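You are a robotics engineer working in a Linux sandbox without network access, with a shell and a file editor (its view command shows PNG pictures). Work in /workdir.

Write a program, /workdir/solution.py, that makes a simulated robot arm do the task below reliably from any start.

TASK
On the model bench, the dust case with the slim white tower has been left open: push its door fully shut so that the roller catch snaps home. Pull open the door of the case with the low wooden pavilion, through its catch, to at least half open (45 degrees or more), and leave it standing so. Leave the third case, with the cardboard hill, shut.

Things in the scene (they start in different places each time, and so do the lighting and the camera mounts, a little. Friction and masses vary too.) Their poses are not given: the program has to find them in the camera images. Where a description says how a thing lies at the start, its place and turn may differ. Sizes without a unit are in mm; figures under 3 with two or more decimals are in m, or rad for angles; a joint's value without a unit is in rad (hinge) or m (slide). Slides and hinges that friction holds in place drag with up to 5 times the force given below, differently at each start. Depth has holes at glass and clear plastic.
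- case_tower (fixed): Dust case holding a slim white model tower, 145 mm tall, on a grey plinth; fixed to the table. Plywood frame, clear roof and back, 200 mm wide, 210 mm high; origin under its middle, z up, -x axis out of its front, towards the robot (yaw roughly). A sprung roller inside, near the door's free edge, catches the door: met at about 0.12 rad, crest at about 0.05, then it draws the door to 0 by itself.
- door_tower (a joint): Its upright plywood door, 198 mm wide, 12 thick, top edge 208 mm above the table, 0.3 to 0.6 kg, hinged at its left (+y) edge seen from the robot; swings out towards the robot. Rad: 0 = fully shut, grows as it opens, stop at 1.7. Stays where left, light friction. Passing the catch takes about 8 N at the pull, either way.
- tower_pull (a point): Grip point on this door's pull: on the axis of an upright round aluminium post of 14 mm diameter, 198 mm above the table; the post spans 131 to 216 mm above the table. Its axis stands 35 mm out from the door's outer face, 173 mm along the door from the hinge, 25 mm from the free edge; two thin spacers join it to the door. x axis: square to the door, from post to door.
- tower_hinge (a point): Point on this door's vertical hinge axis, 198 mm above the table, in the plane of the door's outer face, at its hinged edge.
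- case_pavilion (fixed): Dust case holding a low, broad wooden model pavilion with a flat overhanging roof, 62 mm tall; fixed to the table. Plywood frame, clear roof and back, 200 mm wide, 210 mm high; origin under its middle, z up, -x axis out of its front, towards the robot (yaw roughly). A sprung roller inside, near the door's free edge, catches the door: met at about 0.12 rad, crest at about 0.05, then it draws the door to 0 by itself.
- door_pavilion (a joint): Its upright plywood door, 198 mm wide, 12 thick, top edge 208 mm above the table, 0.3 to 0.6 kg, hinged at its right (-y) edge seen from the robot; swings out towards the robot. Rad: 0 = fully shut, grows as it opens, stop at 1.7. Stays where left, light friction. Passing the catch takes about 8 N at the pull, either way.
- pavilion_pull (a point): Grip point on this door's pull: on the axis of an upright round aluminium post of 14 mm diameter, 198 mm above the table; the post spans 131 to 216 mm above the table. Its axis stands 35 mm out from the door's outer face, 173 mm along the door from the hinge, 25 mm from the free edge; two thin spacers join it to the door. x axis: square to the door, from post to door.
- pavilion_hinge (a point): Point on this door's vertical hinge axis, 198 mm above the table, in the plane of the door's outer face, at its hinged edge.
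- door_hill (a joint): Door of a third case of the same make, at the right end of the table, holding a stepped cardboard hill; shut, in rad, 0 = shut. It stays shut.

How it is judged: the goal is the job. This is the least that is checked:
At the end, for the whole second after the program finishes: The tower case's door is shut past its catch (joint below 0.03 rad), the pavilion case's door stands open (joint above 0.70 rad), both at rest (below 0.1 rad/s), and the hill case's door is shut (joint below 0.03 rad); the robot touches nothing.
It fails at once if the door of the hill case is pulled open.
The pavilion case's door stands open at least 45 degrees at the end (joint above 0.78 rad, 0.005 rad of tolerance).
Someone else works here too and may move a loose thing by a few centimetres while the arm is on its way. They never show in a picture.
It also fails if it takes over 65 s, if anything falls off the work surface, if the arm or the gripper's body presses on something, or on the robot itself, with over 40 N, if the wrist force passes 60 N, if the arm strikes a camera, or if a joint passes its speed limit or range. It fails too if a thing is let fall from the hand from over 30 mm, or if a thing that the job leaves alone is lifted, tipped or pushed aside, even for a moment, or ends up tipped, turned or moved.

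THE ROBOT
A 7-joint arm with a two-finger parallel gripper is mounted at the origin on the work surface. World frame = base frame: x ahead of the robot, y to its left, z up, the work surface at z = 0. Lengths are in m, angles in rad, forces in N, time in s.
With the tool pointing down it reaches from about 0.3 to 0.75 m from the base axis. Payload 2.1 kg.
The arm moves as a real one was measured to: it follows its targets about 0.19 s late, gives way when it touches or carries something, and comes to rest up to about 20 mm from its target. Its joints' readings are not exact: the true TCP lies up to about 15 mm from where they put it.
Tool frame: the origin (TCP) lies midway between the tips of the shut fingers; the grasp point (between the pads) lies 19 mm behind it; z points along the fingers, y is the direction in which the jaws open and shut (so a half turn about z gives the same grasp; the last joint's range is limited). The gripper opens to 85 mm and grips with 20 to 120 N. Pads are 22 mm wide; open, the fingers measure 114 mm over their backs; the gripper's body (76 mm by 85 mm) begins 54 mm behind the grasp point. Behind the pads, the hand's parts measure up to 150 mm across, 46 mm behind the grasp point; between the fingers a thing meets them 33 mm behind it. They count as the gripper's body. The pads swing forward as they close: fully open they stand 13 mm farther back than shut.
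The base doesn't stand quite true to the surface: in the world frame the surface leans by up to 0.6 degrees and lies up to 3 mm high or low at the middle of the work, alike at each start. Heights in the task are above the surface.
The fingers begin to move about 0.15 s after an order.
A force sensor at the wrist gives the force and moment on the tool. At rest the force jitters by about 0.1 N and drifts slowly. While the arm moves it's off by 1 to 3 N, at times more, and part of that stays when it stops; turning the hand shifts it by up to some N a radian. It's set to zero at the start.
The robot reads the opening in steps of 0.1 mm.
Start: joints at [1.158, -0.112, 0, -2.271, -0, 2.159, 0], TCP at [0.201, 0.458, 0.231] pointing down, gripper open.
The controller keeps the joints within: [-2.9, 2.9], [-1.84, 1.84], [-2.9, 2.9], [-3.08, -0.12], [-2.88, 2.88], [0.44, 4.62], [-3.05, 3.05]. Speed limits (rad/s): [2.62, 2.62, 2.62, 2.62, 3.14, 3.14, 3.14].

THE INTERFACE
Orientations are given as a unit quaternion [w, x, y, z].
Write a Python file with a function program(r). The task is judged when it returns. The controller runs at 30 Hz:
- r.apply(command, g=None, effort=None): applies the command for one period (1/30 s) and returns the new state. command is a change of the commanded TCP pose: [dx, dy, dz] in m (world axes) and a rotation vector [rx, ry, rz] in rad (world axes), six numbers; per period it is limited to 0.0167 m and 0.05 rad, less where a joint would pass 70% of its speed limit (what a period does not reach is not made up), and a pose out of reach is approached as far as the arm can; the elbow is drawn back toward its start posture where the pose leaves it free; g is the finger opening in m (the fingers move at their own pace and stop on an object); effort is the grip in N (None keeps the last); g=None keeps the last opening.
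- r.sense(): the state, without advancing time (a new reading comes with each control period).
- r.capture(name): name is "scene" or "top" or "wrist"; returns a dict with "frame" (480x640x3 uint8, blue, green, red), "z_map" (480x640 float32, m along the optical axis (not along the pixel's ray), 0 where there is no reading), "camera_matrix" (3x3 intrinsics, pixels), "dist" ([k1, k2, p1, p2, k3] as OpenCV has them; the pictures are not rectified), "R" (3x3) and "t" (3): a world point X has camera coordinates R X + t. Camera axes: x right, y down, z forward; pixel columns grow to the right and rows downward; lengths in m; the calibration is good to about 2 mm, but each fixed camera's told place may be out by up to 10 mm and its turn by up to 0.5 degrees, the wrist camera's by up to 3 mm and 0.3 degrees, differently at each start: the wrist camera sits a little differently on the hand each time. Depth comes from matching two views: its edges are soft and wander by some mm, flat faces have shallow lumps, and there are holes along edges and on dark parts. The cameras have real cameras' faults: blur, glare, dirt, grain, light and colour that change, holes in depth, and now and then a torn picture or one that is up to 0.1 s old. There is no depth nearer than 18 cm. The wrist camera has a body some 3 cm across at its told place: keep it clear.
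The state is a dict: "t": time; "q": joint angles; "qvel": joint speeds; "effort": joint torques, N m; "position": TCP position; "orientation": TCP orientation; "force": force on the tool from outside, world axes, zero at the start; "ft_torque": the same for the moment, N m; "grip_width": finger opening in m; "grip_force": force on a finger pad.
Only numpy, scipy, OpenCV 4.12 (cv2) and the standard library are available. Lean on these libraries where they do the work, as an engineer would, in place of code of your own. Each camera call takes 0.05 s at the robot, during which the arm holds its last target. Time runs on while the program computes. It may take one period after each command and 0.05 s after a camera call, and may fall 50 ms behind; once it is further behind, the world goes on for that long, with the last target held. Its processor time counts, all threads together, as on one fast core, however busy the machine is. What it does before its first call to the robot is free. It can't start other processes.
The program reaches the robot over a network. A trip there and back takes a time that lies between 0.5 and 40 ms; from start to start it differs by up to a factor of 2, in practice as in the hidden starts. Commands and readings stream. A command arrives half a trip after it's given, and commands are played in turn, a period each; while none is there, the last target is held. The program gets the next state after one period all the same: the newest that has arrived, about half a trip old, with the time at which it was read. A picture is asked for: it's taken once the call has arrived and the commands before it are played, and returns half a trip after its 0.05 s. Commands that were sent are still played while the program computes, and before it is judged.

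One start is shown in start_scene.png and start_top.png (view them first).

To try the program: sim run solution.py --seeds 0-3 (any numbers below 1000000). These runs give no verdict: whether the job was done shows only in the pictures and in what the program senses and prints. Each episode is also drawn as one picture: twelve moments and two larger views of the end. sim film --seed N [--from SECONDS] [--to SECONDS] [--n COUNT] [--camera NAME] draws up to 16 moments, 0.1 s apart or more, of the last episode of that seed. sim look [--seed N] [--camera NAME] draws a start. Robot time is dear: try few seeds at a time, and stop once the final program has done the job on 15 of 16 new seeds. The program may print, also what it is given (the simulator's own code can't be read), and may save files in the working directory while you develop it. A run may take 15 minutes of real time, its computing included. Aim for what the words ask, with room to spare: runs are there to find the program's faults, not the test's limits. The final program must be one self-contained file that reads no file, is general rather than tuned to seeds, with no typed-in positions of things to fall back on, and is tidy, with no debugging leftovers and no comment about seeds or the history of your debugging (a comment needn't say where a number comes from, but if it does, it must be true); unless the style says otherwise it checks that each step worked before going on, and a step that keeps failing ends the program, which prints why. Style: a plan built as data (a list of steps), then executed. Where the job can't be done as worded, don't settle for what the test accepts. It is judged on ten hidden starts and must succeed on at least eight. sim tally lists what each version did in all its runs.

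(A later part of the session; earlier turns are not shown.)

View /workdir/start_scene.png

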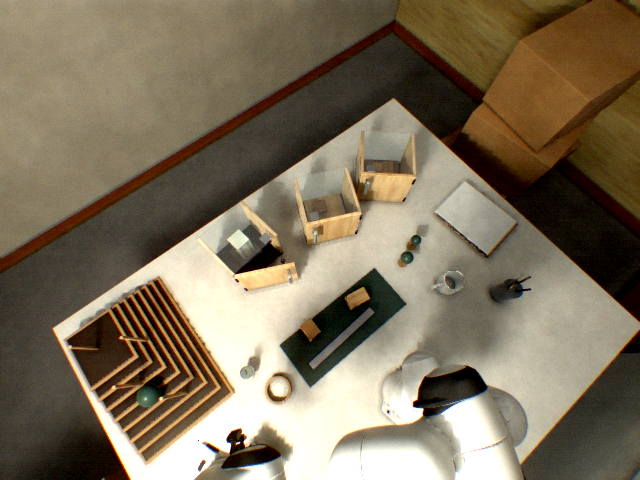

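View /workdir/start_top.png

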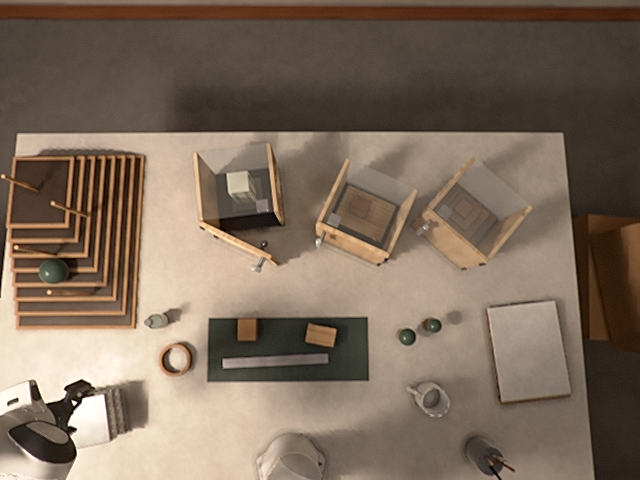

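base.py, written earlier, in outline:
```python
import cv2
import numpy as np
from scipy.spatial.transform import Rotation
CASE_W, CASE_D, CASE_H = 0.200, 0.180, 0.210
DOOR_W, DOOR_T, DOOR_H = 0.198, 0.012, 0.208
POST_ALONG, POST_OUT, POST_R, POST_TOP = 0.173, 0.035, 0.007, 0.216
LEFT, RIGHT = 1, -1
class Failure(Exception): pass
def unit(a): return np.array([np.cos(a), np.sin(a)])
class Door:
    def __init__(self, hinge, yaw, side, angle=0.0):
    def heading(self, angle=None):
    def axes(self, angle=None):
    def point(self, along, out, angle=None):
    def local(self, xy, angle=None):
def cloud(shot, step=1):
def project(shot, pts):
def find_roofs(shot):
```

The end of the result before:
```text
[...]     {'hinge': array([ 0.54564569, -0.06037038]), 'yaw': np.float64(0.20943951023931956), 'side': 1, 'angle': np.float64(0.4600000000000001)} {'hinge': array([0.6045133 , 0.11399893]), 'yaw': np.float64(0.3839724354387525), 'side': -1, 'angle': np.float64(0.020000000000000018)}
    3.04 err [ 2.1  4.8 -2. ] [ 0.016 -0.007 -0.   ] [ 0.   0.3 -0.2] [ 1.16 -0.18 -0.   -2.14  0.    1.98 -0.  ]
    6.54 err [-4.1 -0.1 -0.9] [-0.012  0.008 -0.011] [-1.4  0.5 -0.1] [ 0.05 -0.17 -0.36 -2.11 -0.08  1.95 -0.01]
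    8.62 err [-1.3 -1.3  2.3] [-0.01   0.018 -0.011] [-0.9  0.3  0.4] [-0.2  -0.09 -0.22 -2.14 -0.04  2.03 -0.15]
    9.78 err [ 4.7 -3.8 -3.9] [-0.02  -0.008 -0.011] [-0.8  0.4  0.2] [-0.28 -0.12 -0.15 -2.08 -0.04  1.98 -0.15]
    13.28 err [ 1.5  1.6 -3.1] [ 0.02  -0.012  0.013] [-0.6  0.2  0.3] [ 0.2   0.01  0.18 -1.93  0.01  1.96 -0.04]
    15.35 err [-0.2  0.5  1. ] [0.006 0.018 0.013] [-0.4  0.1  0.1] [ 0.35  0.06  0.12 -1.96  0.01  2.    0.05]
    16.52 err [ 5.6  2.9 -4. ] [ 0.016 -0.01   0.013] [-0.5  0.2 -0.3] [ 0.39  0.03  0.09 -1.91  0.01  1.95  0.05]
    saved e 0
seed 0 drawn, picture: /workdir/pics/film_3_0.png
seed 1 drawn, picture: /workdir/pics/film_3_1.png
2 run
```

```bash
cd /workdir; cat > a2.py <<'E'
from base import *
import pickle
rows=[]
for f in (1,0):
  D=pickle.load(open(f'data/e{f}.pkl','rb'))
  A=[];B=[]
  for name,s,c in D['w']:
    R=Rotation.from_quat(s['orientation'],scalar_first=True).as_matrix()
    print('cam in tool',np.round(R.T@(-c['R'].T@c['t']-s['position'])*1e3,2), np.round(Rotation.from_matrix(c['R']@R).as_rotvec(),4))
    d=Door(**D['tw' if name=='t' else 'pv'])
    P=cloud(c); P=P[P[:,2]>.03]; P=P[np.argsort(P[:,2])]
    l=d.local(P[:,:2]); img=np.zeros((480,640,3),np.uint8)
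    u=(l[:,0]*2500+40).astype(int); v=(l[:,1]*2500+200).astype(int); m=(u>=0)&(u<640)&(v>=0)&(v<480)
    img[v[m],u[m]]=cv2.applyColorMap(np.clip((P[m,2]-.12)/.11*255,0,255).astype(np.uint8)[:,None],cv2.COLORMAP_TURBO)[:,0]
    cv2.circle(img,(int(.173*2500+40),int(.035*2500+200)),17,(255,255,255)); cv2.rectangle(img,(40,170),(535,200),(255,255,255))
    z=c['z_map']; zi=cv2.applyColorMap(np.clip((z-.17)/.3*255,0,255).astype(np.uint8),cv2.COLORMAP_TURBO); zi[z==0]=0
    A.append(np.hstack([c['frame'],zi,img]))
  cv2.imwrite(f'm{f}.png',np.vstack(A))
E
python3 a2.py
```

View /workdir/m1.png

View /workdir/m0.png

```text
cam in tool [ -81.42   13.02 -143.42] [ 0.2477 -0.2497  1.5569]
cam in tool [ -81.41   13.01 -143.42] [ 0.2478 -0.2497  1.5569]
cam in tool [ -81.39   13.02 -143.38] [ 0.2476 -0.25    1.5569]
cam in tool [ -81.41   13.03 -143.41] [ 0.2478 -0.2498  1.5569]
cam in tool [ -81.41   13.01 -143.41] [ 0.2478 -0.2497  1.5569]
cam in tool [ -81.42   13.01 -143.42] [ 0.2478 -0.2498  1.5569]
cam in tool [ -81.41   13.02 -143.42] [ 0.2478 -0.2497  1.5569]
cam in tool [ -81.41   13.03 -143.41] [ 0.2478 -0.2497  1.5569]
```

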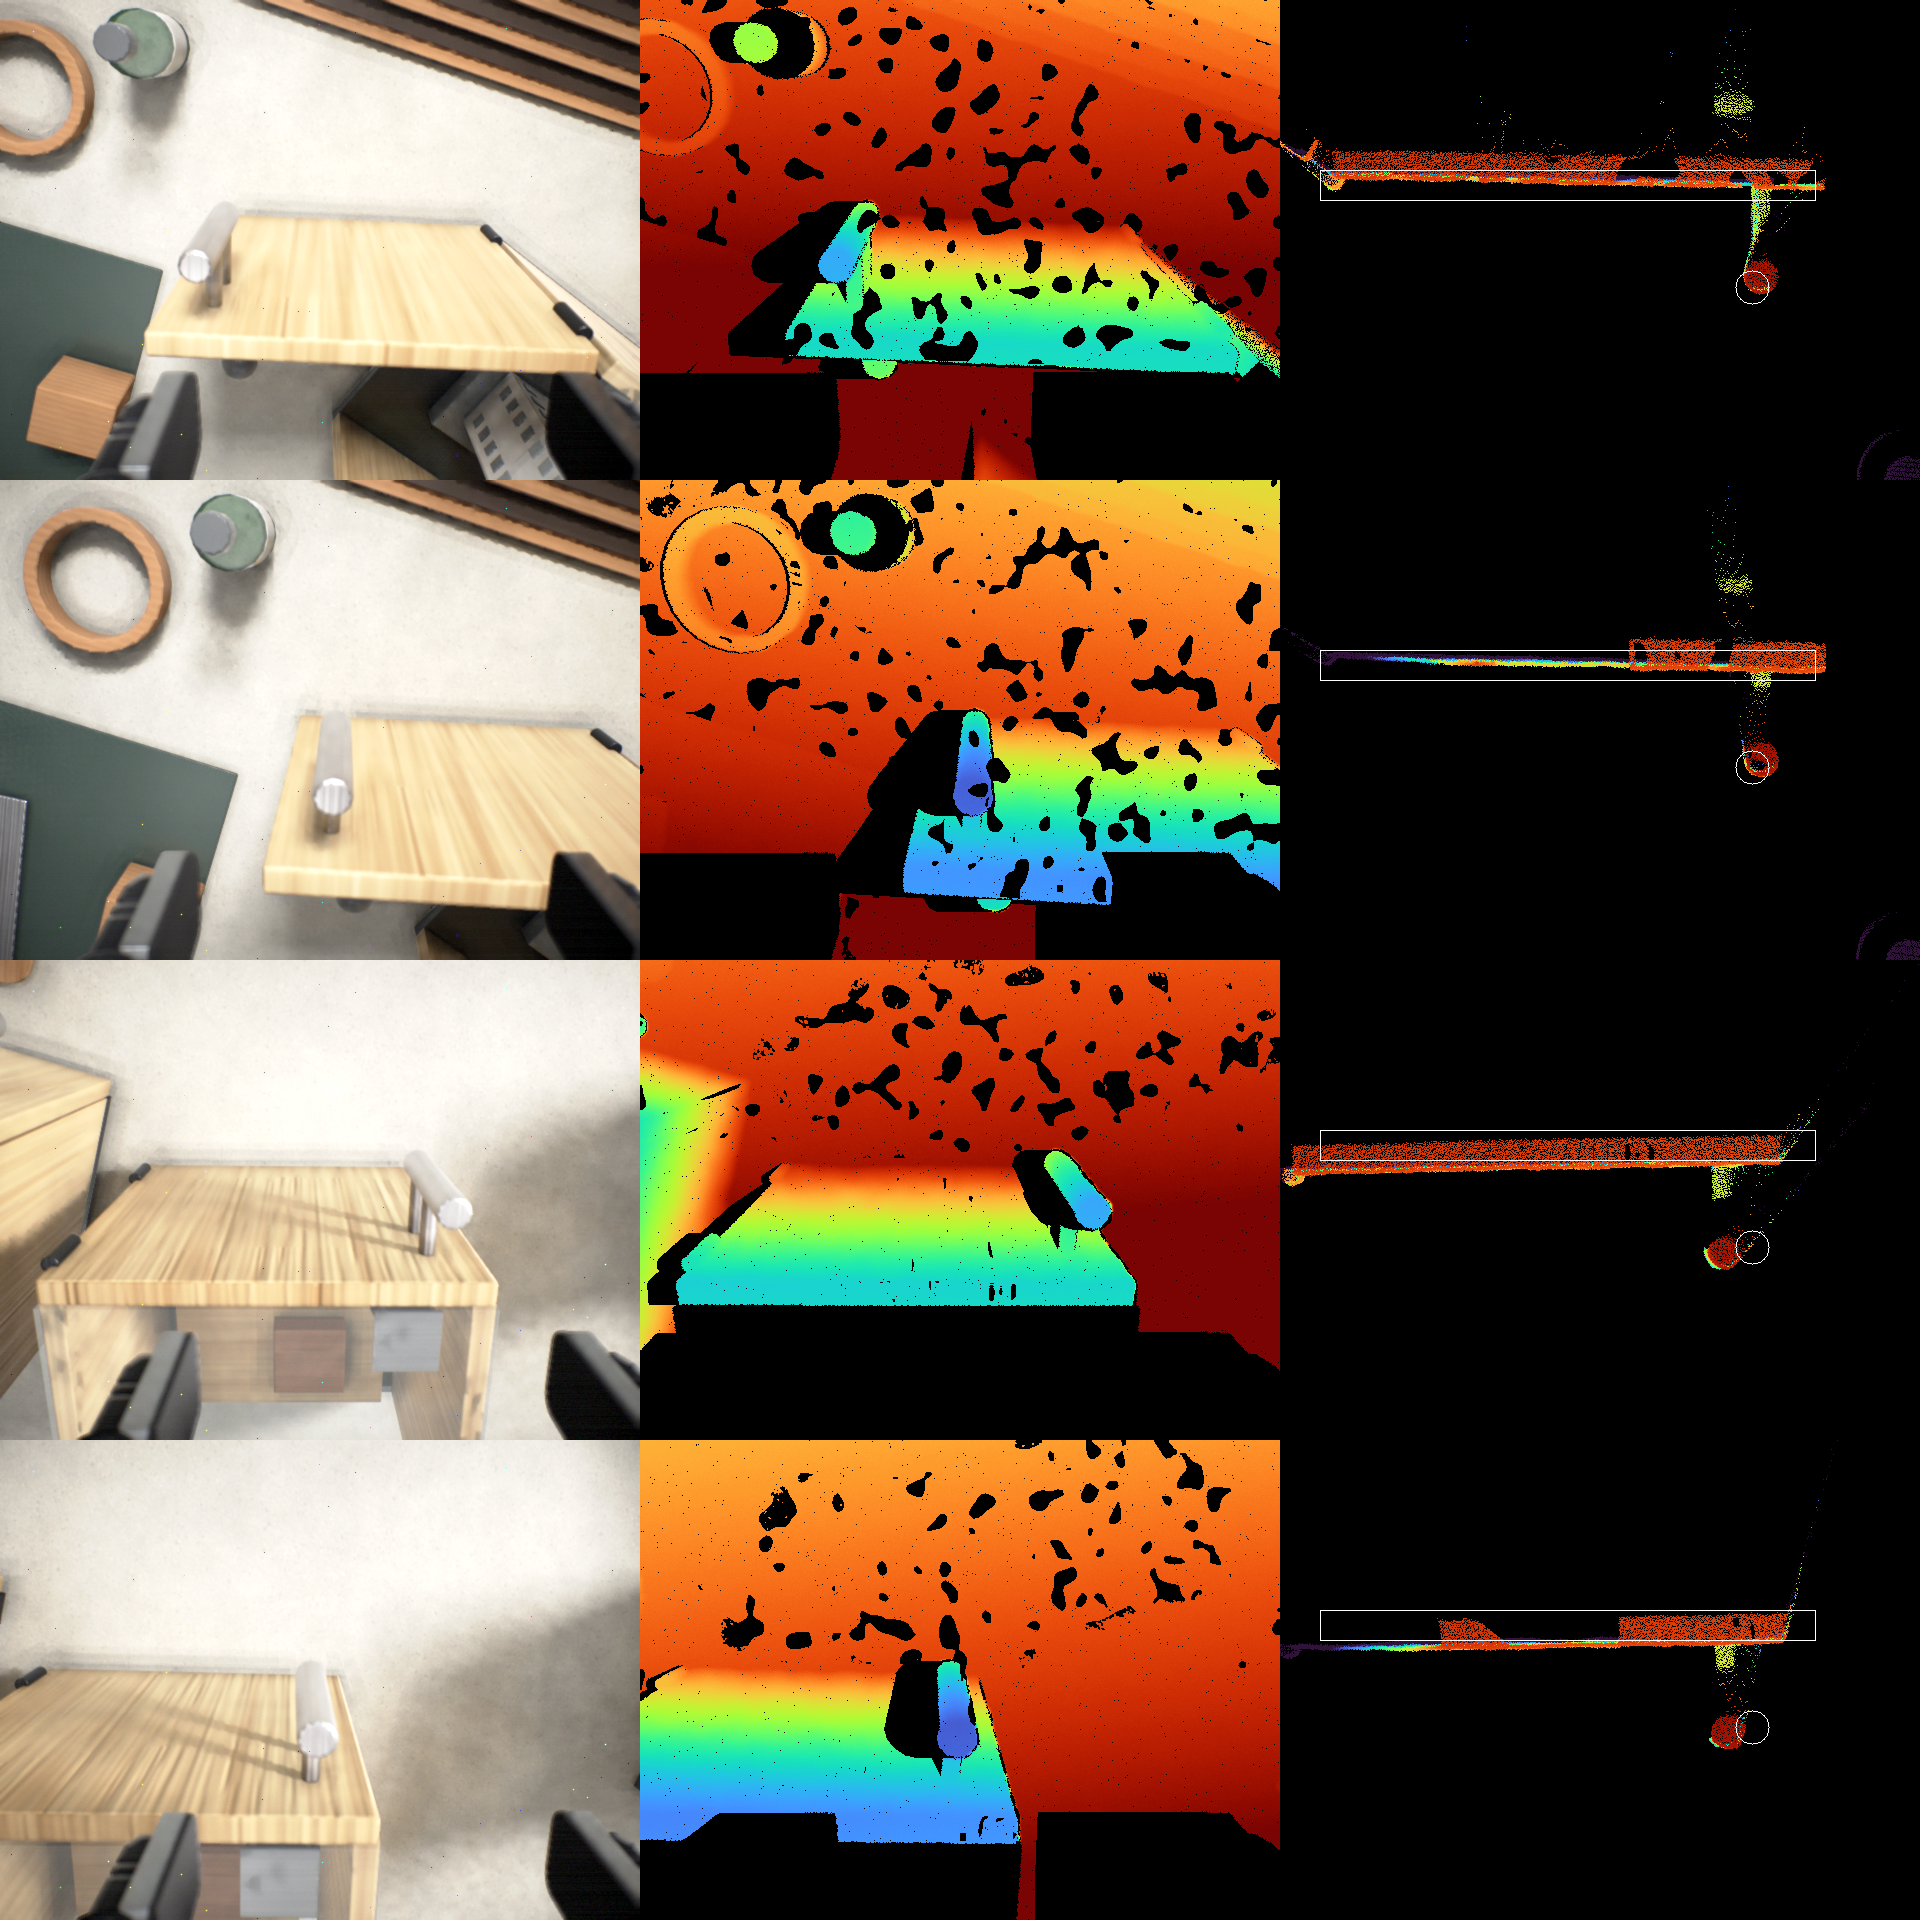

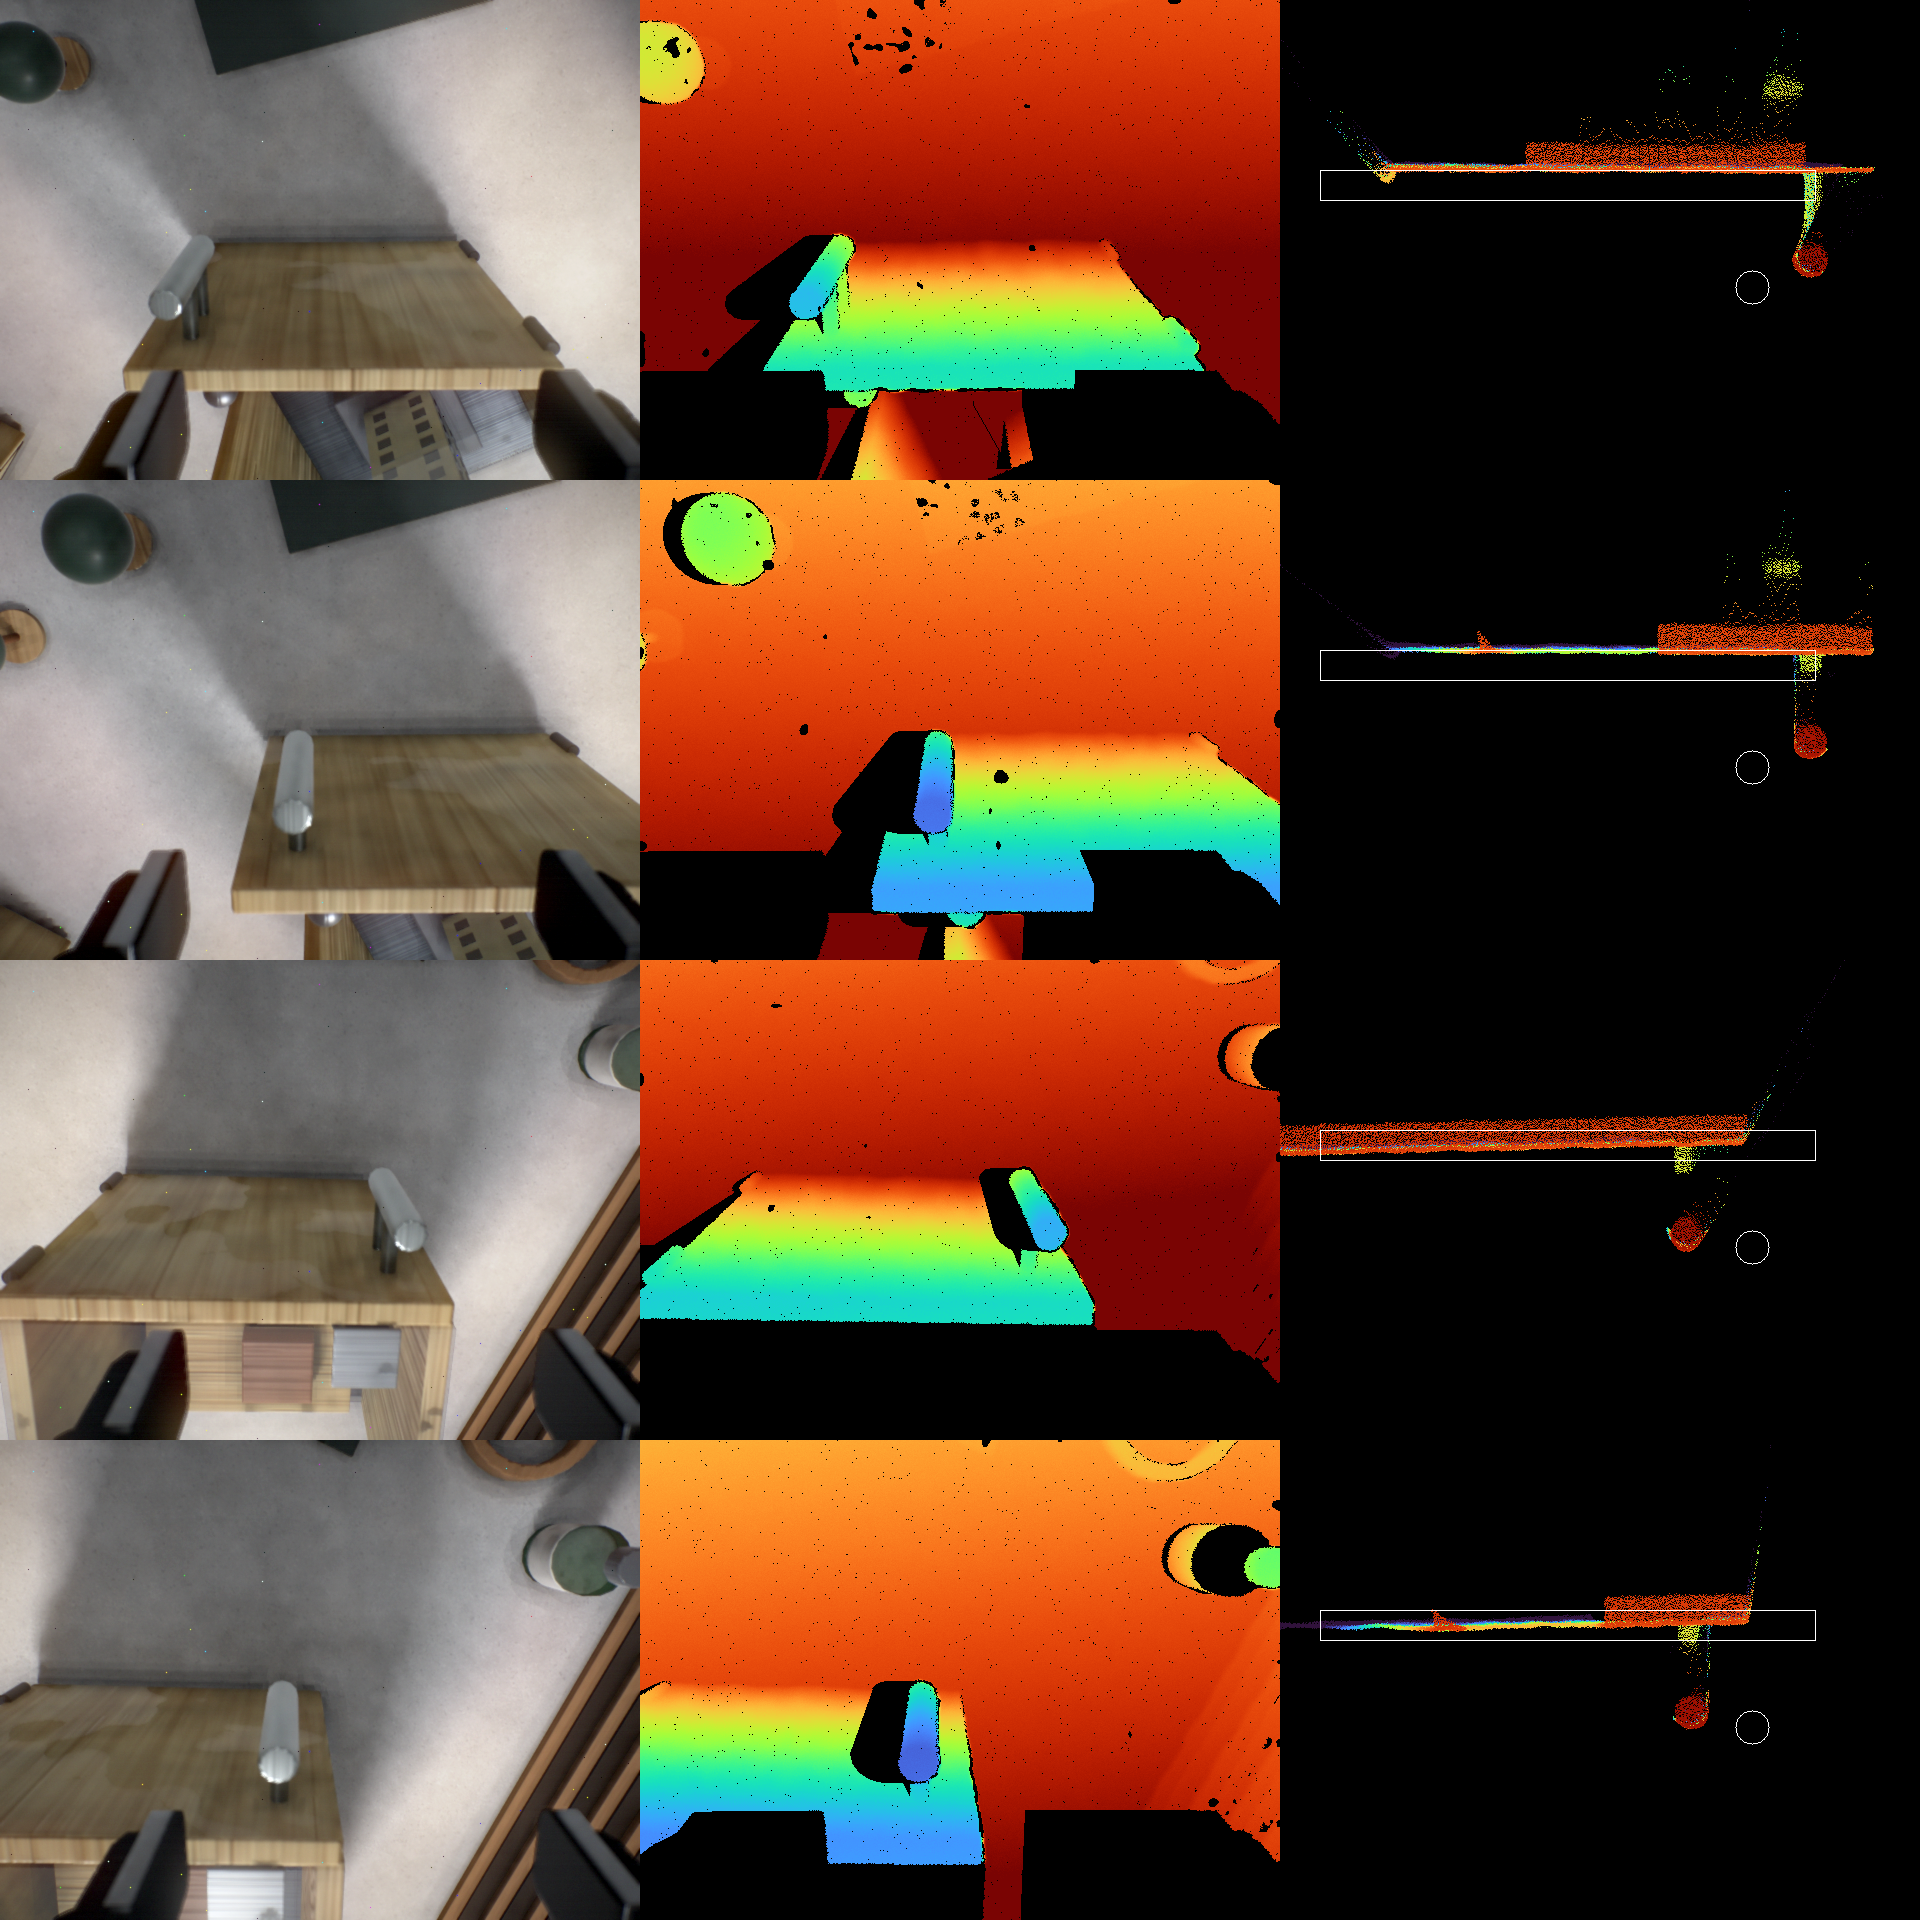

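```bash
cd /workdir; cat > solution.py <<'E'
"""Shut the tower case's door and open the pavilion case's door.

The top camera finds the cases by the holes that their clear roofs leave in depth.
The wrist camera then measures each door in the arm's own frame, before and after it
is moved. The job is the list PLAN at the end of the file.
"""
from collections import deque, namedtuple
from dataclasses import dataclass, replace
from types import SimpleNamespace

import cv2
import numpy as np
from scipy.spatial.transform import Rotation

# Cases and doors (m, rad)
CASE_W, CASE_D, CASE_H = 0.200, 0.180, 0.210
DOOR_W, DOOR_T, DOOR_STOP = 0.198, 0.012, 1.7
POST_ALONG, POST_OUT, POST_R, POST_TOP = 0.173, 0.035, 0.007, 0.216
CATCH_MET, CATCH_CREST = 0.12, 0.05
LEFT, RIGHT = 1, -1            # hinged edge, seen from the robot

# The hand and how it works the doors (m, rad, N, s)
DT, LAG_PERIODS = 1 / 30, 6
PAD_HALF_WIDTH = 0.011
JAWS_OPEN, GRIP_FORCE = 0.070, 60
TRAVEL_Z = 0.305
WORK_DEPTH = 0.032             # fingertips below the top of the post
PUSH_ALONG = 0.125             # where the shut fingers push, from the hinge
PUSH_GAP = 0.020               # between fingers and door on the way down
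PUSH_HOME_FORCE = 19           # more than the catch takes at PUSH_ALONG
BUMP_FORCE, FORCE_LIMIT = 12, 32
OPEN_AIM, OPEN_AIM_CROWDED, OPEN_ENOUGH = np.radians([56, 50, 47])
LAST_RETRY_TIME = 50


class Failure(Exception):
    """A step did not work; the message says why."""


def unit(angle):
    return np.array([np.cos(angle), np.sin(angle)])


def wrap(angle):
    return (angle + np.pi) % (2 * np.pi) - np.pi


@dataclass
class Door:
    """A door in plan view. On it, 'along' runs from the hinge and 'out' from the outer face."""
    hinge: np.ndarray
    yaw: float                 # direction into the case
    side: int
    angle: float = 0.0
    post_top: float = POST_TOP
    measured: bool = False     # by the wrist camera

    def at(self, angle):
        return replace(self, angle=angle)

    @property
    def heading(self):
        """Direction square into the door's outer face."""
        return self.yaw - self.side * self.angle

    @property
    def axes(self):
        return np.array([-self.side * unit(self.heading + np.pi / 2), -unit(self.heading)])

    def local(self, points):
        return (points[..., :2] - self.hinge) @ self.axes.T

    def pose(self, along, out, z=None):
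        """Hand pose [x, y, z, yaw] with the jaws along the door; at working height by default."""
        z = self.post_top - WORK_DEPTH if z is None else z
        return np.r_[self.hinge + np.array([along, out]) @ self.axes, z, self.heading]

    def angle_through(self, point, out):
        """The angle at which `point` stands `out` in front of the door."""
        u, v = self.at(0).local(point)
        return np.arctan2(v, u) - np.arcsin(out / np.hypot(u, v))


# ---------------------------------------------------------------- seeing

def point_cloud(shot, stride=1):
    depth = shot["z_map"][::stride, ::stride]
    rows, cols = np.nonzero(depth > 0)
    if len(rows) == 0:
        raise Failure("the picture has no depth")
    pixels = np.c_[cols, rows].astype(np.float32)[:, None] * stride
    rays = cv2.undistortPoints(pixels, shot["camera_matrix"], shot["dist"])[:, 0]
    return (np.c_[rays, np.ones(len(rays))] * depth[rows, cols, None] - shot["t"]) @ shot["R"]


def find_roofs(shot):
    """Centre and yaw of the three clear roofs, from right to left."""
    cell = 0.004
    x, y = np.meshgrid(np.arange(0.2, 1.0, cell), np.arange(-0.8, 0.8, cell), indexing="ij")
    plane = np.dstack([x, y, np.full_like(x, CASE_H)]).reshape(-1, 3)
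    pixels, _ = cv2.projectPoints(plane, cv2.Rodrigues(shot["R"])[0], shot["t"],
                                  shot["camera_matrix"], shot["dist"])
    holes = cv2.remap((shot["z_map"] == 0).astype(np.float32),
                      pixels.reshape(*x.shape, 2).astype(np.float32), None, cv2.INTER_LINEAR)

    offsets = np.dstack(np.mgrid[-40:41, -40:41]) * cell
    yaws = np.radians(np.arange(-70, 70.1, 1.0))
    best, best_yaw = np.zeros_like(holes), np.zeros_like(holes)
    for yaw in yaws:
        beyond = np.maximum(abs(offsets @ unit(yaw)) - CASE_D / 2,
                            abs(offsets @ unit(yaw + np.pi / 2)) - CASE_W / 2)
        inside = np.clip(0.5 - beyond / cell, 0, 1)
        rim = (1 - inside) * (beyond < 0.015)
        score = cv2.filter2D(holes, -1, ((inside - rim) / inside.sum()).astype(np.float32))
        best_yaw[score > best] = yaw
        best = np.maximum(best, score)

    roofs = []
    for _ in range(3):
        peak = np.unravel_index(best.argmax(), best.shape)
        if best[peak] < 0.7:
            raise Failure(f"only {len(roofs)} of the 3 cases can be seen")
        roofs.append((np.array([x[peak], y[peak]]), float(best_yaw[peak])))
        best[np.hypot(x - x[peak], y - y[peak]) < 0.16] = 0
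    return sorted(roofs, key=lambda roof: roof[0][1])


def find_door(roof, side, points):
    """The best fitting door hinged on `side` of a case, and the share of its top edge seen."""
    centre, yaw = roof
    hinge = centre - (CASE_D / 2 + DOOR_T) * unit(yaw) + side * DOOR_W / 2 * unit(yaw + np.pi / 2)
    door = Door(hinge, yaw, side)
    near = points[(np.linalg.norm(points[:, :2] - hinge, axis=1) < DOOR_W + 0.02)
                  & (abs(points[:, 2] - 0.19) < 0.035)]

    def support(angle):
        along, out = door.at(angle).local(near).T
        counts, _ = np.histogram(along[abs(out + DOOR_T / 2) < 0.011], 18, (0.02, DOOR_W))
        return np.minimum(counts / 8, 1).mean(), counts.sum()

    angle = max(np.arange(-0.1, DOOR_STOP + 0.05, 0.02), key=support)
    return door.at(angle), support(angle)[0]


def fit_door(guess, points):
    """Fit the door's outer face and the top of its post to wrist camera points near `guess`."""
    points = points[np.linalg.norm(points[:, :2] - guess.hinge, axis=1) < DOOR_W + 0.05]
    wall = points[(points[:, 2] > 0.10) & (points[:, 2] < 0.185)]

    def support(angle):
        along, out = guess.at(angle).local(wall).T
        counts, edges = np.histogram(out[(along > 0.04) & (along < DOOR_W)], 45, (-0.045, 0.045))
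        counts = np.convolve(counts, [1, 1, 1], "same")
        return counts.max(), edges[counts.argmax()] + 0.001, angle

    count, offset, angle = max(map(support, guess.angle + np.arange(-0.4, 0.4, 0.02)))
    if count < 500:
        raise Failure("the wrist camera does not see the door")
    door = guess.at(angle)
    door.hinge = guess.hinge + offset * door.axes[1]
    for band in (0.006, 0.003):
        along, out = door.local(wall).T
        face = wall[(abs(out) < band) & (along > 0.04) & (along < DOOR_W), :2]
        line = cv2.fitLine(face.astype(np.float32), cv2.DIST_HUBER, 0.001, 1e-5, 1e-4).ravel()
        u, v = door.axes @ line[:2]
        door.angle += np.arctan(v / u)
        door.hinge = door.hinge + door.local(line[2:])[1] * door.axes[1]

    along, out = door.local(points).T
    post = points[(abs(along - POST_ALONG) < 0.045) & (abs(out - POST_OUT) < POST_R + 0.004)
                  & (abs(points[:, 2] - POST_TOP) < 0.03)]
    if len(post) < 60:
        raise Failure("the wrist camera does not see the door's pull")
    door.post_top = np.percentile(post[:, 2], 90)
    cap = door.local(post[abs(post[:, 2] - door.post_top) < 0.004])
    low, high = np.percentile(cap[:, 0], [3, 97])
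    if not POST_R < high - low < 3 * POST_R:
        raise Failure("what stands in front of the door is not shaped like its pull")
    door.hinge = door.hinge + ((low + high) / 2 - POST_ALONG) * door.axes[0]
    door.measured = True
    return door


def free_swing(door, points):
    """How far the door can open before it comes near something standing on the table."""
    reach = np.linalg.norm(points[:, :2] - door.hinge, axis=1)
    things = points[(reach > 0.05) & (reach < DOOR_W + 0.012)
                    & (points[:, 2] > 0.022) & (points[:, 2] < 0.125)]
    along, out = door.at(0).local(things).T
    angles = np.sort(np.arctan2(out, along))
    angles = angles[angles > 0.5]
    return angles[12] if len(angles) > 12 else np.inf


# ---------------------------------------------------------------- moving

def pointing_down(yaw):
    return Rotation.from_euler("xz", [np.pi, yaw])


class Arm:
    """Moves the downward pointing hand through poses [x, y, z, yaw], trimming out its sag."""

    def __init__(self, robot):
        self.robot = robot
        self.state = robot.sense()
        x_axis = self.rotation.apply([1, 0, 0])
        self.goal = np.r_[self.position, np.arctan2(x_axis[1], x_axis[0])]
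        self.recent_goals = deque([self.goal], LAG_PERIODS + 1)
        self.sent = self.position, self.rotation
        self.trim = np.zeros(6)
        self.force_zero = np.zeros(3)

    @property
    def position(self):
        return np.array(self.state["position"])

    @property
    def rotation(self):
        return Rotation.from_quat(self.state["orientation"], scalar_first=True)

    @property
    def force(self):
        return self.state["force"] - self.force_zero

    def tare(self):
        self.force_zero = np.array(self.state["force"])

    def error(self, pose):
        return np.r_[pose[:3] - self.position,
                     (pointing_down(pose[3]) * self.rotation.inv()).as_rotvec()]

    def step(self, goal, touching=False, force_limit=np.inf, **jaws):
        """One control period. While touching a door only the height and tilt are trimmed."""
        self.goal = np.array(goal)
        self.recent_goals.append(self.goal)
        gain = 0.06 * (np.array([0, 0, 0.5, 0.5, 0.5, 0]) if touching else 1)
        most = np.repeat([0.03, 0.06], 3)
        self.trim = np.clip(self.trim + gain * self.error(self.recent_goals[0]), -most, most)
        position = self.goal[:3] + self.trim[:3]
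        rotation = Rotation.from_rotvec(self.trim[3:]) * pointing_down(self.goal[3])
        command = np.r_[position - self.sent[0], (rotation * self.sent[1].inv()).as_rotvec()]
        self.sent = position, rotation
        self.state = self.robot.apply(command, **jaws)
        if np.linalg.norm(self.force) > force_limit:
            raise Failure(f"the hand met {np.linalg.norm(self.force):.0f} N of resistance")

    def hold(self, seconds, **options):
        for _ in range(round(seconds / DT)):
            self.step(self.goal, **options)

    def move(self, pose, speed=0.22, **options):
        """A straight move with a smooth start and stop."""
        start = self.goal
        change = pose - start
        seconds = max(np.linalg.norm(change[:3]) / speed, abs(change[3]) / 0.85, 0.5)
        for u in np.linspace(0, 1, round(seconds / DT) + 1)[1:]:
            self.step(start + change * u * u * (3 - 2 * u), **options)

    def settle(self, tolerance, **options):
        """Wait until the hand rests at its goal."""
        for period in range(round(2.0 / DT)):
            self.step(self.goal, **options)
            off = np.linalg.norm(self.error(self.goal)[:3])
            if period > LAG_PERIODS and off < tolerance and max(abs(self.state["qvel"])) < 0.02:
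                return
        if off > tolerance + 0.004:
            raise Failure(f"the arm stops {off * 1000:.0f} mm from its goal")

    def give_way(self, directions):
        """A small shift that eases the force along the given unit directions (rows)."""
        force = directions @ self.force
        excess = force - np.clip(force, -2.5, 2.5)
        return np.r_[np.clip(4e-5 * excess, -5e-4, 5e-4) @ directions, 0]


# ---------------------------------------------------------------- actions

def survey(job):
    """The hill is the case at the right end; of the other two, the tower's stands open."""
    shot = job.robot.capture("top")
    points = point_cloud(shot)
    _, *roofs = find_roofs(shot)
    for tower_roof, pavilion_roof in (roofs, roofs[::-1]):
        tower, tower_seen = find_door(tower_roof, LEFT, points)
        pavilion, pavilion_seen = find_door(pavilion_roof, RIGHT, points)
        if min(tower_seen, pavilion_seen) > 0.6 and abs(pavilion.angle) < CATCH_MET < tower.angle:
            job.doors = {"tower": tower, "pavilion": pavilion.at(0)}
            job.free_swing = free_swing(pavilion, points)
            return
    raise Failure("the cases do not show one open door and one shut door")


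def rise(job):
    job.arm.move(np.r_[job.arm.goal[:2], TRAVEL_Z, job.arm.goal[3]], speed=0.14)


def look(job, name):
    """Hover over a door and measure it; two pictures have to agree."""
    arm, guess = job.arm, job.doors[name]
    arm.move(guess.pose(0.14, POST_OUT, TRAVEL_Z), g=0.085)
    arm.settle(0.010)
    fits, reason = [], "the wrist pictures of the door disagree"
    for _ in range(6):
        try:
            door = fit_door(guess, point_cloud(job.robot.capture("wrist"), stride=2))
        except Failure as failure:
            reason = str(failure)
        else:
            post = door.pose(POST_ALONG, POST_OUT)
            if any(np.all(abs(post - other) < [0.003, 0.003, 0.003, 0.015]) for other in fits):
                job.doors[name] = door
                return
            fits.append(post)
        arm.hold(0.1)
    raise Failure(reason)


def take_as_shut(job, name):
    """A door known to be shut gives the yaw of its case better than the top camera does."""
    door = job.doors[name]
    if abs(door.angle) > CATCH_MET:
        raise Failure(f"the {name} door was expected shut, but stands at {door.angle:.2f} rad")
    door.yaw, door.angle = door.heading, 0.0


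def lower(job, name, along, out, jaws):
    """Bring the fingers down in front of a door."""
    arm, door = job.arm, job.doors[name]
    arm.move(door.pose(along, out, door.post_top + 0.03), speed=0.10, g=jaws, effort=GRIP_FORCE)
    arm.settle(0.003)
    arm.tare()
    arm.move(door.pose(along, out), speed=0.06, force_limit=BUMP_FORCE)
    arm.settle(0.002, force_limit=BUMP_FORCE)
    arm.tare()


def push_home(job, name):
    """Push along the door's arc, slowly through the catch, until the frame stops the door."""
    arm, door = job.arm, job.doors[name]
    angle = door.angle + PUSH_GAP / PUSH_ALONG
    start = door.at(angle).pose(PUSH_ALONG, PAD_HALF_WIDTH)
    lead_in = arm.goal - start
    rate, first = 0.0, angle
    while -arm.force[:2] @ unit(arm.goal[3]) < PUSH_HOME_FORCE:
        if angle < -0.3:
            raise Failure("the fingers never felt the door come home")
        rate = min(rate + 0.4 * DT, np.interp(angle, [0.15, 0.35], [0.13, 0.36]))
        angle -= rate * DT
        fade = max(0.0, 1 - (first - angle) / 0.15)
        arm.step(door.at(angle).pose(PUSH_ALONG, PAD_HALF_WIDTH) + fade * lead_in,
                 touching=True, force_limit=FORCE_LIMIT)
        door.angle = np.clip(door.angle_through(arm.position, PAD_HALF_WIDTH), 0, door.angle)
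    arm.move(door.pose(PUSH_ALONG, PAD_HALF_WIDTH + 0.012), speed=0.06, touching=True)
    arm.hold(0.2, touching=True)


def relax(arm, seconds, **jaws):
    """Yield to the pull held in the jaws."""
    for _ in range(round(seconds / DT)):
        arm.step(arm.goal + arm.give_way(np.eye(3)[:2]), touching=True, force_limit=FORCE_LIMIT, **jaws)


def check_grip(arm):
    width = arm.state["grip_width"]
    if abs(width - 2 * POST_R) > 0.005:
        raise Failure(f"the jaws do not hold the pull (opening {width * 1000:.0f} mm)")


def grip(job):
    relax(job.arm, 1.3, g=0.0, effort=GRIP_FORCE)
    check_grip(job.arm)


def pull_open(job, name):
    """Draw the pull along its arc, slowly through the catch, yielding along the door."""
    arm, door = job.arm, job.doors[name]
    aim = np.clip(job.free_swing - 0.12, OPEN_AIM_CROWDED, OPEN_AIM)
    shift = arm.goal - door.pose(POST_ALONG, POST_OUT)
    angle, rate = door.angle, 0.0
    while angle < aim:
        rate = min(rate + 0.4 * DT, np.interp(angle, [0.15, 0.3, aim - 0.15, aim], [0.15, 0.32, 0.32, 0.08]))
        angle += rate * DT
        pose = door.at(angle).pose(POST_ALONG, POST_OUT)
        radial = pose[:2] - door.hinge
        shift += arm.give_way(np.array([[*radial, 0]]) / np.linalg.norm(radial))
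        arm.step(pose + shift, touching=True, force_limit=FORCE_LIMIT)
        check_grip(arm)
        door.angle = door.angle_through(arm.position, POST_OUT)
    relax(arm, 0.6)
    door.angle = door.angle_through(arm.position, POST_OUT)


def release(job):
    job.arm.hold(0.9, touching=True, g=JAWS_OPEN)
    if job.arm.state["grip_width"] < JAWS_OPEN / 2:
        raise Failure("the jaws do not open")


def expect(job, name, low, high):
    angle = job.doors[name].angle
    if not low < angle < high:
        raise Failure(f"the {name} door stands at {angle:.2f} rad")
    print(f"{name} door seen at {angle:.2f} rad")


def retreat(job):
    """After a failure: take the load off, let go and rise clear."""
    arm = job.arm
    if arm.position[2] < POST_TOP + 0.02:
        arm.move(np.r_[arm.position, arm.goal[3]], touching=True)
        if arm.state["grip_width"] > POST_R:
            arm.hold(0.9, touching=True, g=JAWS_OPEN)
    rise(job)


# ---------------------------------------------------------------- the plan

Step = namedtuple("Step", "name actions")
TRIES = 3

PLAN = [
    Step("find the cases", [(survey,), (rise,)]),
    Step("push the tower door shut", [
        (look, "tower"),
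        (lower, "tower", PUSH_ALONG, PAD_HALF_WIDTH + PUSH_GAP, 0.0),
        (push_home, "tower"),
        (rise,),
        (look, "tower"),
        (expect, "tower", -CATCH_MET, CATCH_CREST + 0.02),
    ]),
    Step("measure the pavilion door", [(look, "pavilion"), (take_as_shut, "pavilion")]),
    Step("pull the pavilion door open", [
        (look, "pavilion"),
        (lower, "pavilion", POST_ALONG, POST_OUT, JAWS_OPEN),
        (grip,),
        (pull_open, "pavilion"),
        (release,),
        (rise,),
        (look, "pavilion"),
        (expect, "pavilion", OPEN_ENOUGH, DOOR_STOP),
    ]),
]


def run_step(job, step):
    for _ in range(TRIES):
        try:
            for action, *arguments in step.actions:
                action(job, *arguments)
            return True
        except Failure as failure:
            print(f"{step.name}: {failure}")
            retreat(job)
            if job.arm.state["t"] > LAST_RETRY_TIME:
                print("no time is left for another try")
                break
    return False


def program(r):
    job = SimpleNamespace(robot=r, arm=Arm(r), doors={}, free_swing=np.inf)
    for step in PLAN:
        if not run_step(job, step):
            print(f"Stopped: could not {step.name}.")
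            return
    print("Done.")
E
cat > dbg.py <<'E'

import pickle, os
_program = program
class Spy:
    def __init__(s, r): s.r=r; s.log=[]; s.shots=[]; s.tag=''; s.job=None
    def sense(s): return s.r.sense()
    def capture(s,n):
        c=s.r.capture(n); s.shots.append((n,s.tag,c,dict((k,dict(vars(v))) for k,v in (s.job.doors.items() if s.job else [])))); return c
    def apply(s,c,**k):
        st=s.r.apply(c,**k); a=s.job.arm
        s.log.append((s.tag,st,a.goal.copy(),a.trim.copy(),a.force_zero.copy())); return st
def program(r):
    spy=Spy(r)
    def wrapf(f):
        def g(job,*a):
            spy.job=job; spy.tag=f.__name__; n=len(spy.log)
            f(job,*a)
            F=max([np.linalg.norm(l[1]['force']-l[4]) for l in spy.log[n:]]+[0])
            ex=''
            if f.__name__=='look':
                d=job.doors[a[0]]; ex=f'hinge {np.round(d.hinge,4)} yaw {d.yaw:.3f} ang {d.angle:.3f} top {d.post_top:.4f}'
            if f.__name__=='survey': ex=f"free {job.free_swing:.2f} tower {job.doors['tower'].angle:.2f}"
            if f.__name__ in('push_home','pull_open'): ex=f"ang {job.doors[a[0]].angle:.3f} w {job.arm.state['grip_width']:.4f}"
            if f.__name__ not in ('rise','expect','take_as_shut','release'): print(f"{job.arm.state['t']:.1f} {f.__name__} F {F:.1f} err {np.round(job.arm.error(job.arm.goal)[:3]*1e3,1)} {ex}")
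        return g
    for st in PLAN: st.actions[:]=[(wrapf(a[0]),*a[1:]) for a in st.actions]
    try: _program(spy)
    finally:
        nm=f"data/r{os.getpid()}_{int(abs(spy.shots[0][2]['t'][0])*1e6)}.pkl"
        pickle.dump((spy.log,spy.shots),open(nm,'wb')); print(nm)
E
cat > a3.py <<'E'
from solution import *
import pickle,time
for f in (1,0):
  D=pickle.load(open(f'data/e{f}.pkl','rb'))
  class R: capture=lambda s,n:D['top']
  job=SimpleNamespace(robot=R()); t=time.process_time(); survey(job); print(time.process_time()-t,job.doors,job.free_swing)
  for name,s,c in D['w']:
    t=time.process_time()
    d=fit_door(job.doors['tower' if name=='t' else 'pavilion'],point_cloud(c,2)); print(name,d,d.pose(.173,.035),time.process_time()-t)
E
python3 a3.py
```

```text
8.1871545 {'tower': Door(hinge=array([0.61801135, 0.35191562]), yaw=-0.3490658402442932, side=1, angle=np.float64(0.9400000000000003), post_top=0.216, measured=False), 'pavilion': Door(hinge=array([ 0.60821045, -0.31579576]), yaw=-0.10471975803375244, side=-1, angle=0, post_top=0.216, measured=False)} 1.9319677202380623
t Door(hinge=array([0.61854449, 0.34088287]), yaw=-0.3490658402442932, side=1, angle=np.float64(0.9636456435323549), post_top=np.float64(0.2244007475909297), measured=True) [ 0.44234113  0.33056902  0.19240075 -1.31271148] 0.029567700000001196
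t Door(hinge=array([0.61787184, 0.34201436]), yaw=-0.3490658402442932, side=1, angle=np.float64(0.963620617745393), post_top=np.float64(0.22448311037639673), measured=True) [ 0.44166873  0.3316961   0.19248311 -1.31268646] 0.029481954999999616
p Door(hinge=array([ 0.60087013, -0.3272251 ]), yaw=-0.10471975803375244, side=-1, angle=np.float64(0.0007275740942134429), post_top=np.float64(0.22397198316239755), measured=True) [ 0.58401745 -0.15152654  0.19197198 -0.10399218] 0.029129098000000297
p Door(hinge=array([ 0.60161268, -0.32583855]), yaw=-0.10471975803375244, side=-1, angle=np.float64(0.0009586033663069314), post_top=np.float64(0.22514672750786224), measured=True) [ 0.58471941 -0.15014387  0.19314673 -0.10376115] 0.03337411399999901
5.159355372 {'tower': Door(hinge=array([ 0.54364569, -0.06037038]), yaw=0.20943951606750488, side=1, angle=np.float64(0.44000000000000017), post_top=0.216, measured=False), 'pavilion': Door(hinge=array([0.6025133 , 0.11399893]), yaw=0.3839724361896515, side=-1, angle=0, post_top=0.216, measured=False)} 2.4260073974167864
t Door(hinge=array([ 0.55304849, -0.0861379 ]), yaw=0.20943951606750488, side=1, angle=np.float64(0.46704847769149266), post_top=np.float64(0.22538095545288248), measured=True) [ 0.47512836 -0.24451231  0.19338096 -0.25760896] 0.03436804699999918
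t Door(hinge=array([ 0.55167308, -0.08587039]), yaw=0.20943951606750488, side=1, angle=np.float64(0.4629393306056965), post_top=np.float64(0.2244258367216145), measured=True) [ 0.47440439 -0.24456365  0.19242584 -0.25349981] 0.03356619000000016
p Door(hinge=array([0.61866877, 0.09058973]), yaw=0.3839724361896515, side=-1, angle=np.float64(0.000946921396726677), post_top=np.float64(0.2247948928078236), measured=True) [0.52127096 0.23778915 0.19279489 0.38491936] 0.026987151000000154
p Door(hinge=array([0.61831742, 0.09261778]), yaw=0.3839724361896515, side=-1, angle=np.float64(0.0008235473980408734), post_top=np.float64(0.22595597043879825), measured=True) [0.52093777 0.23982921 0.19395597 0.38479598] 0.030778316999999333
```

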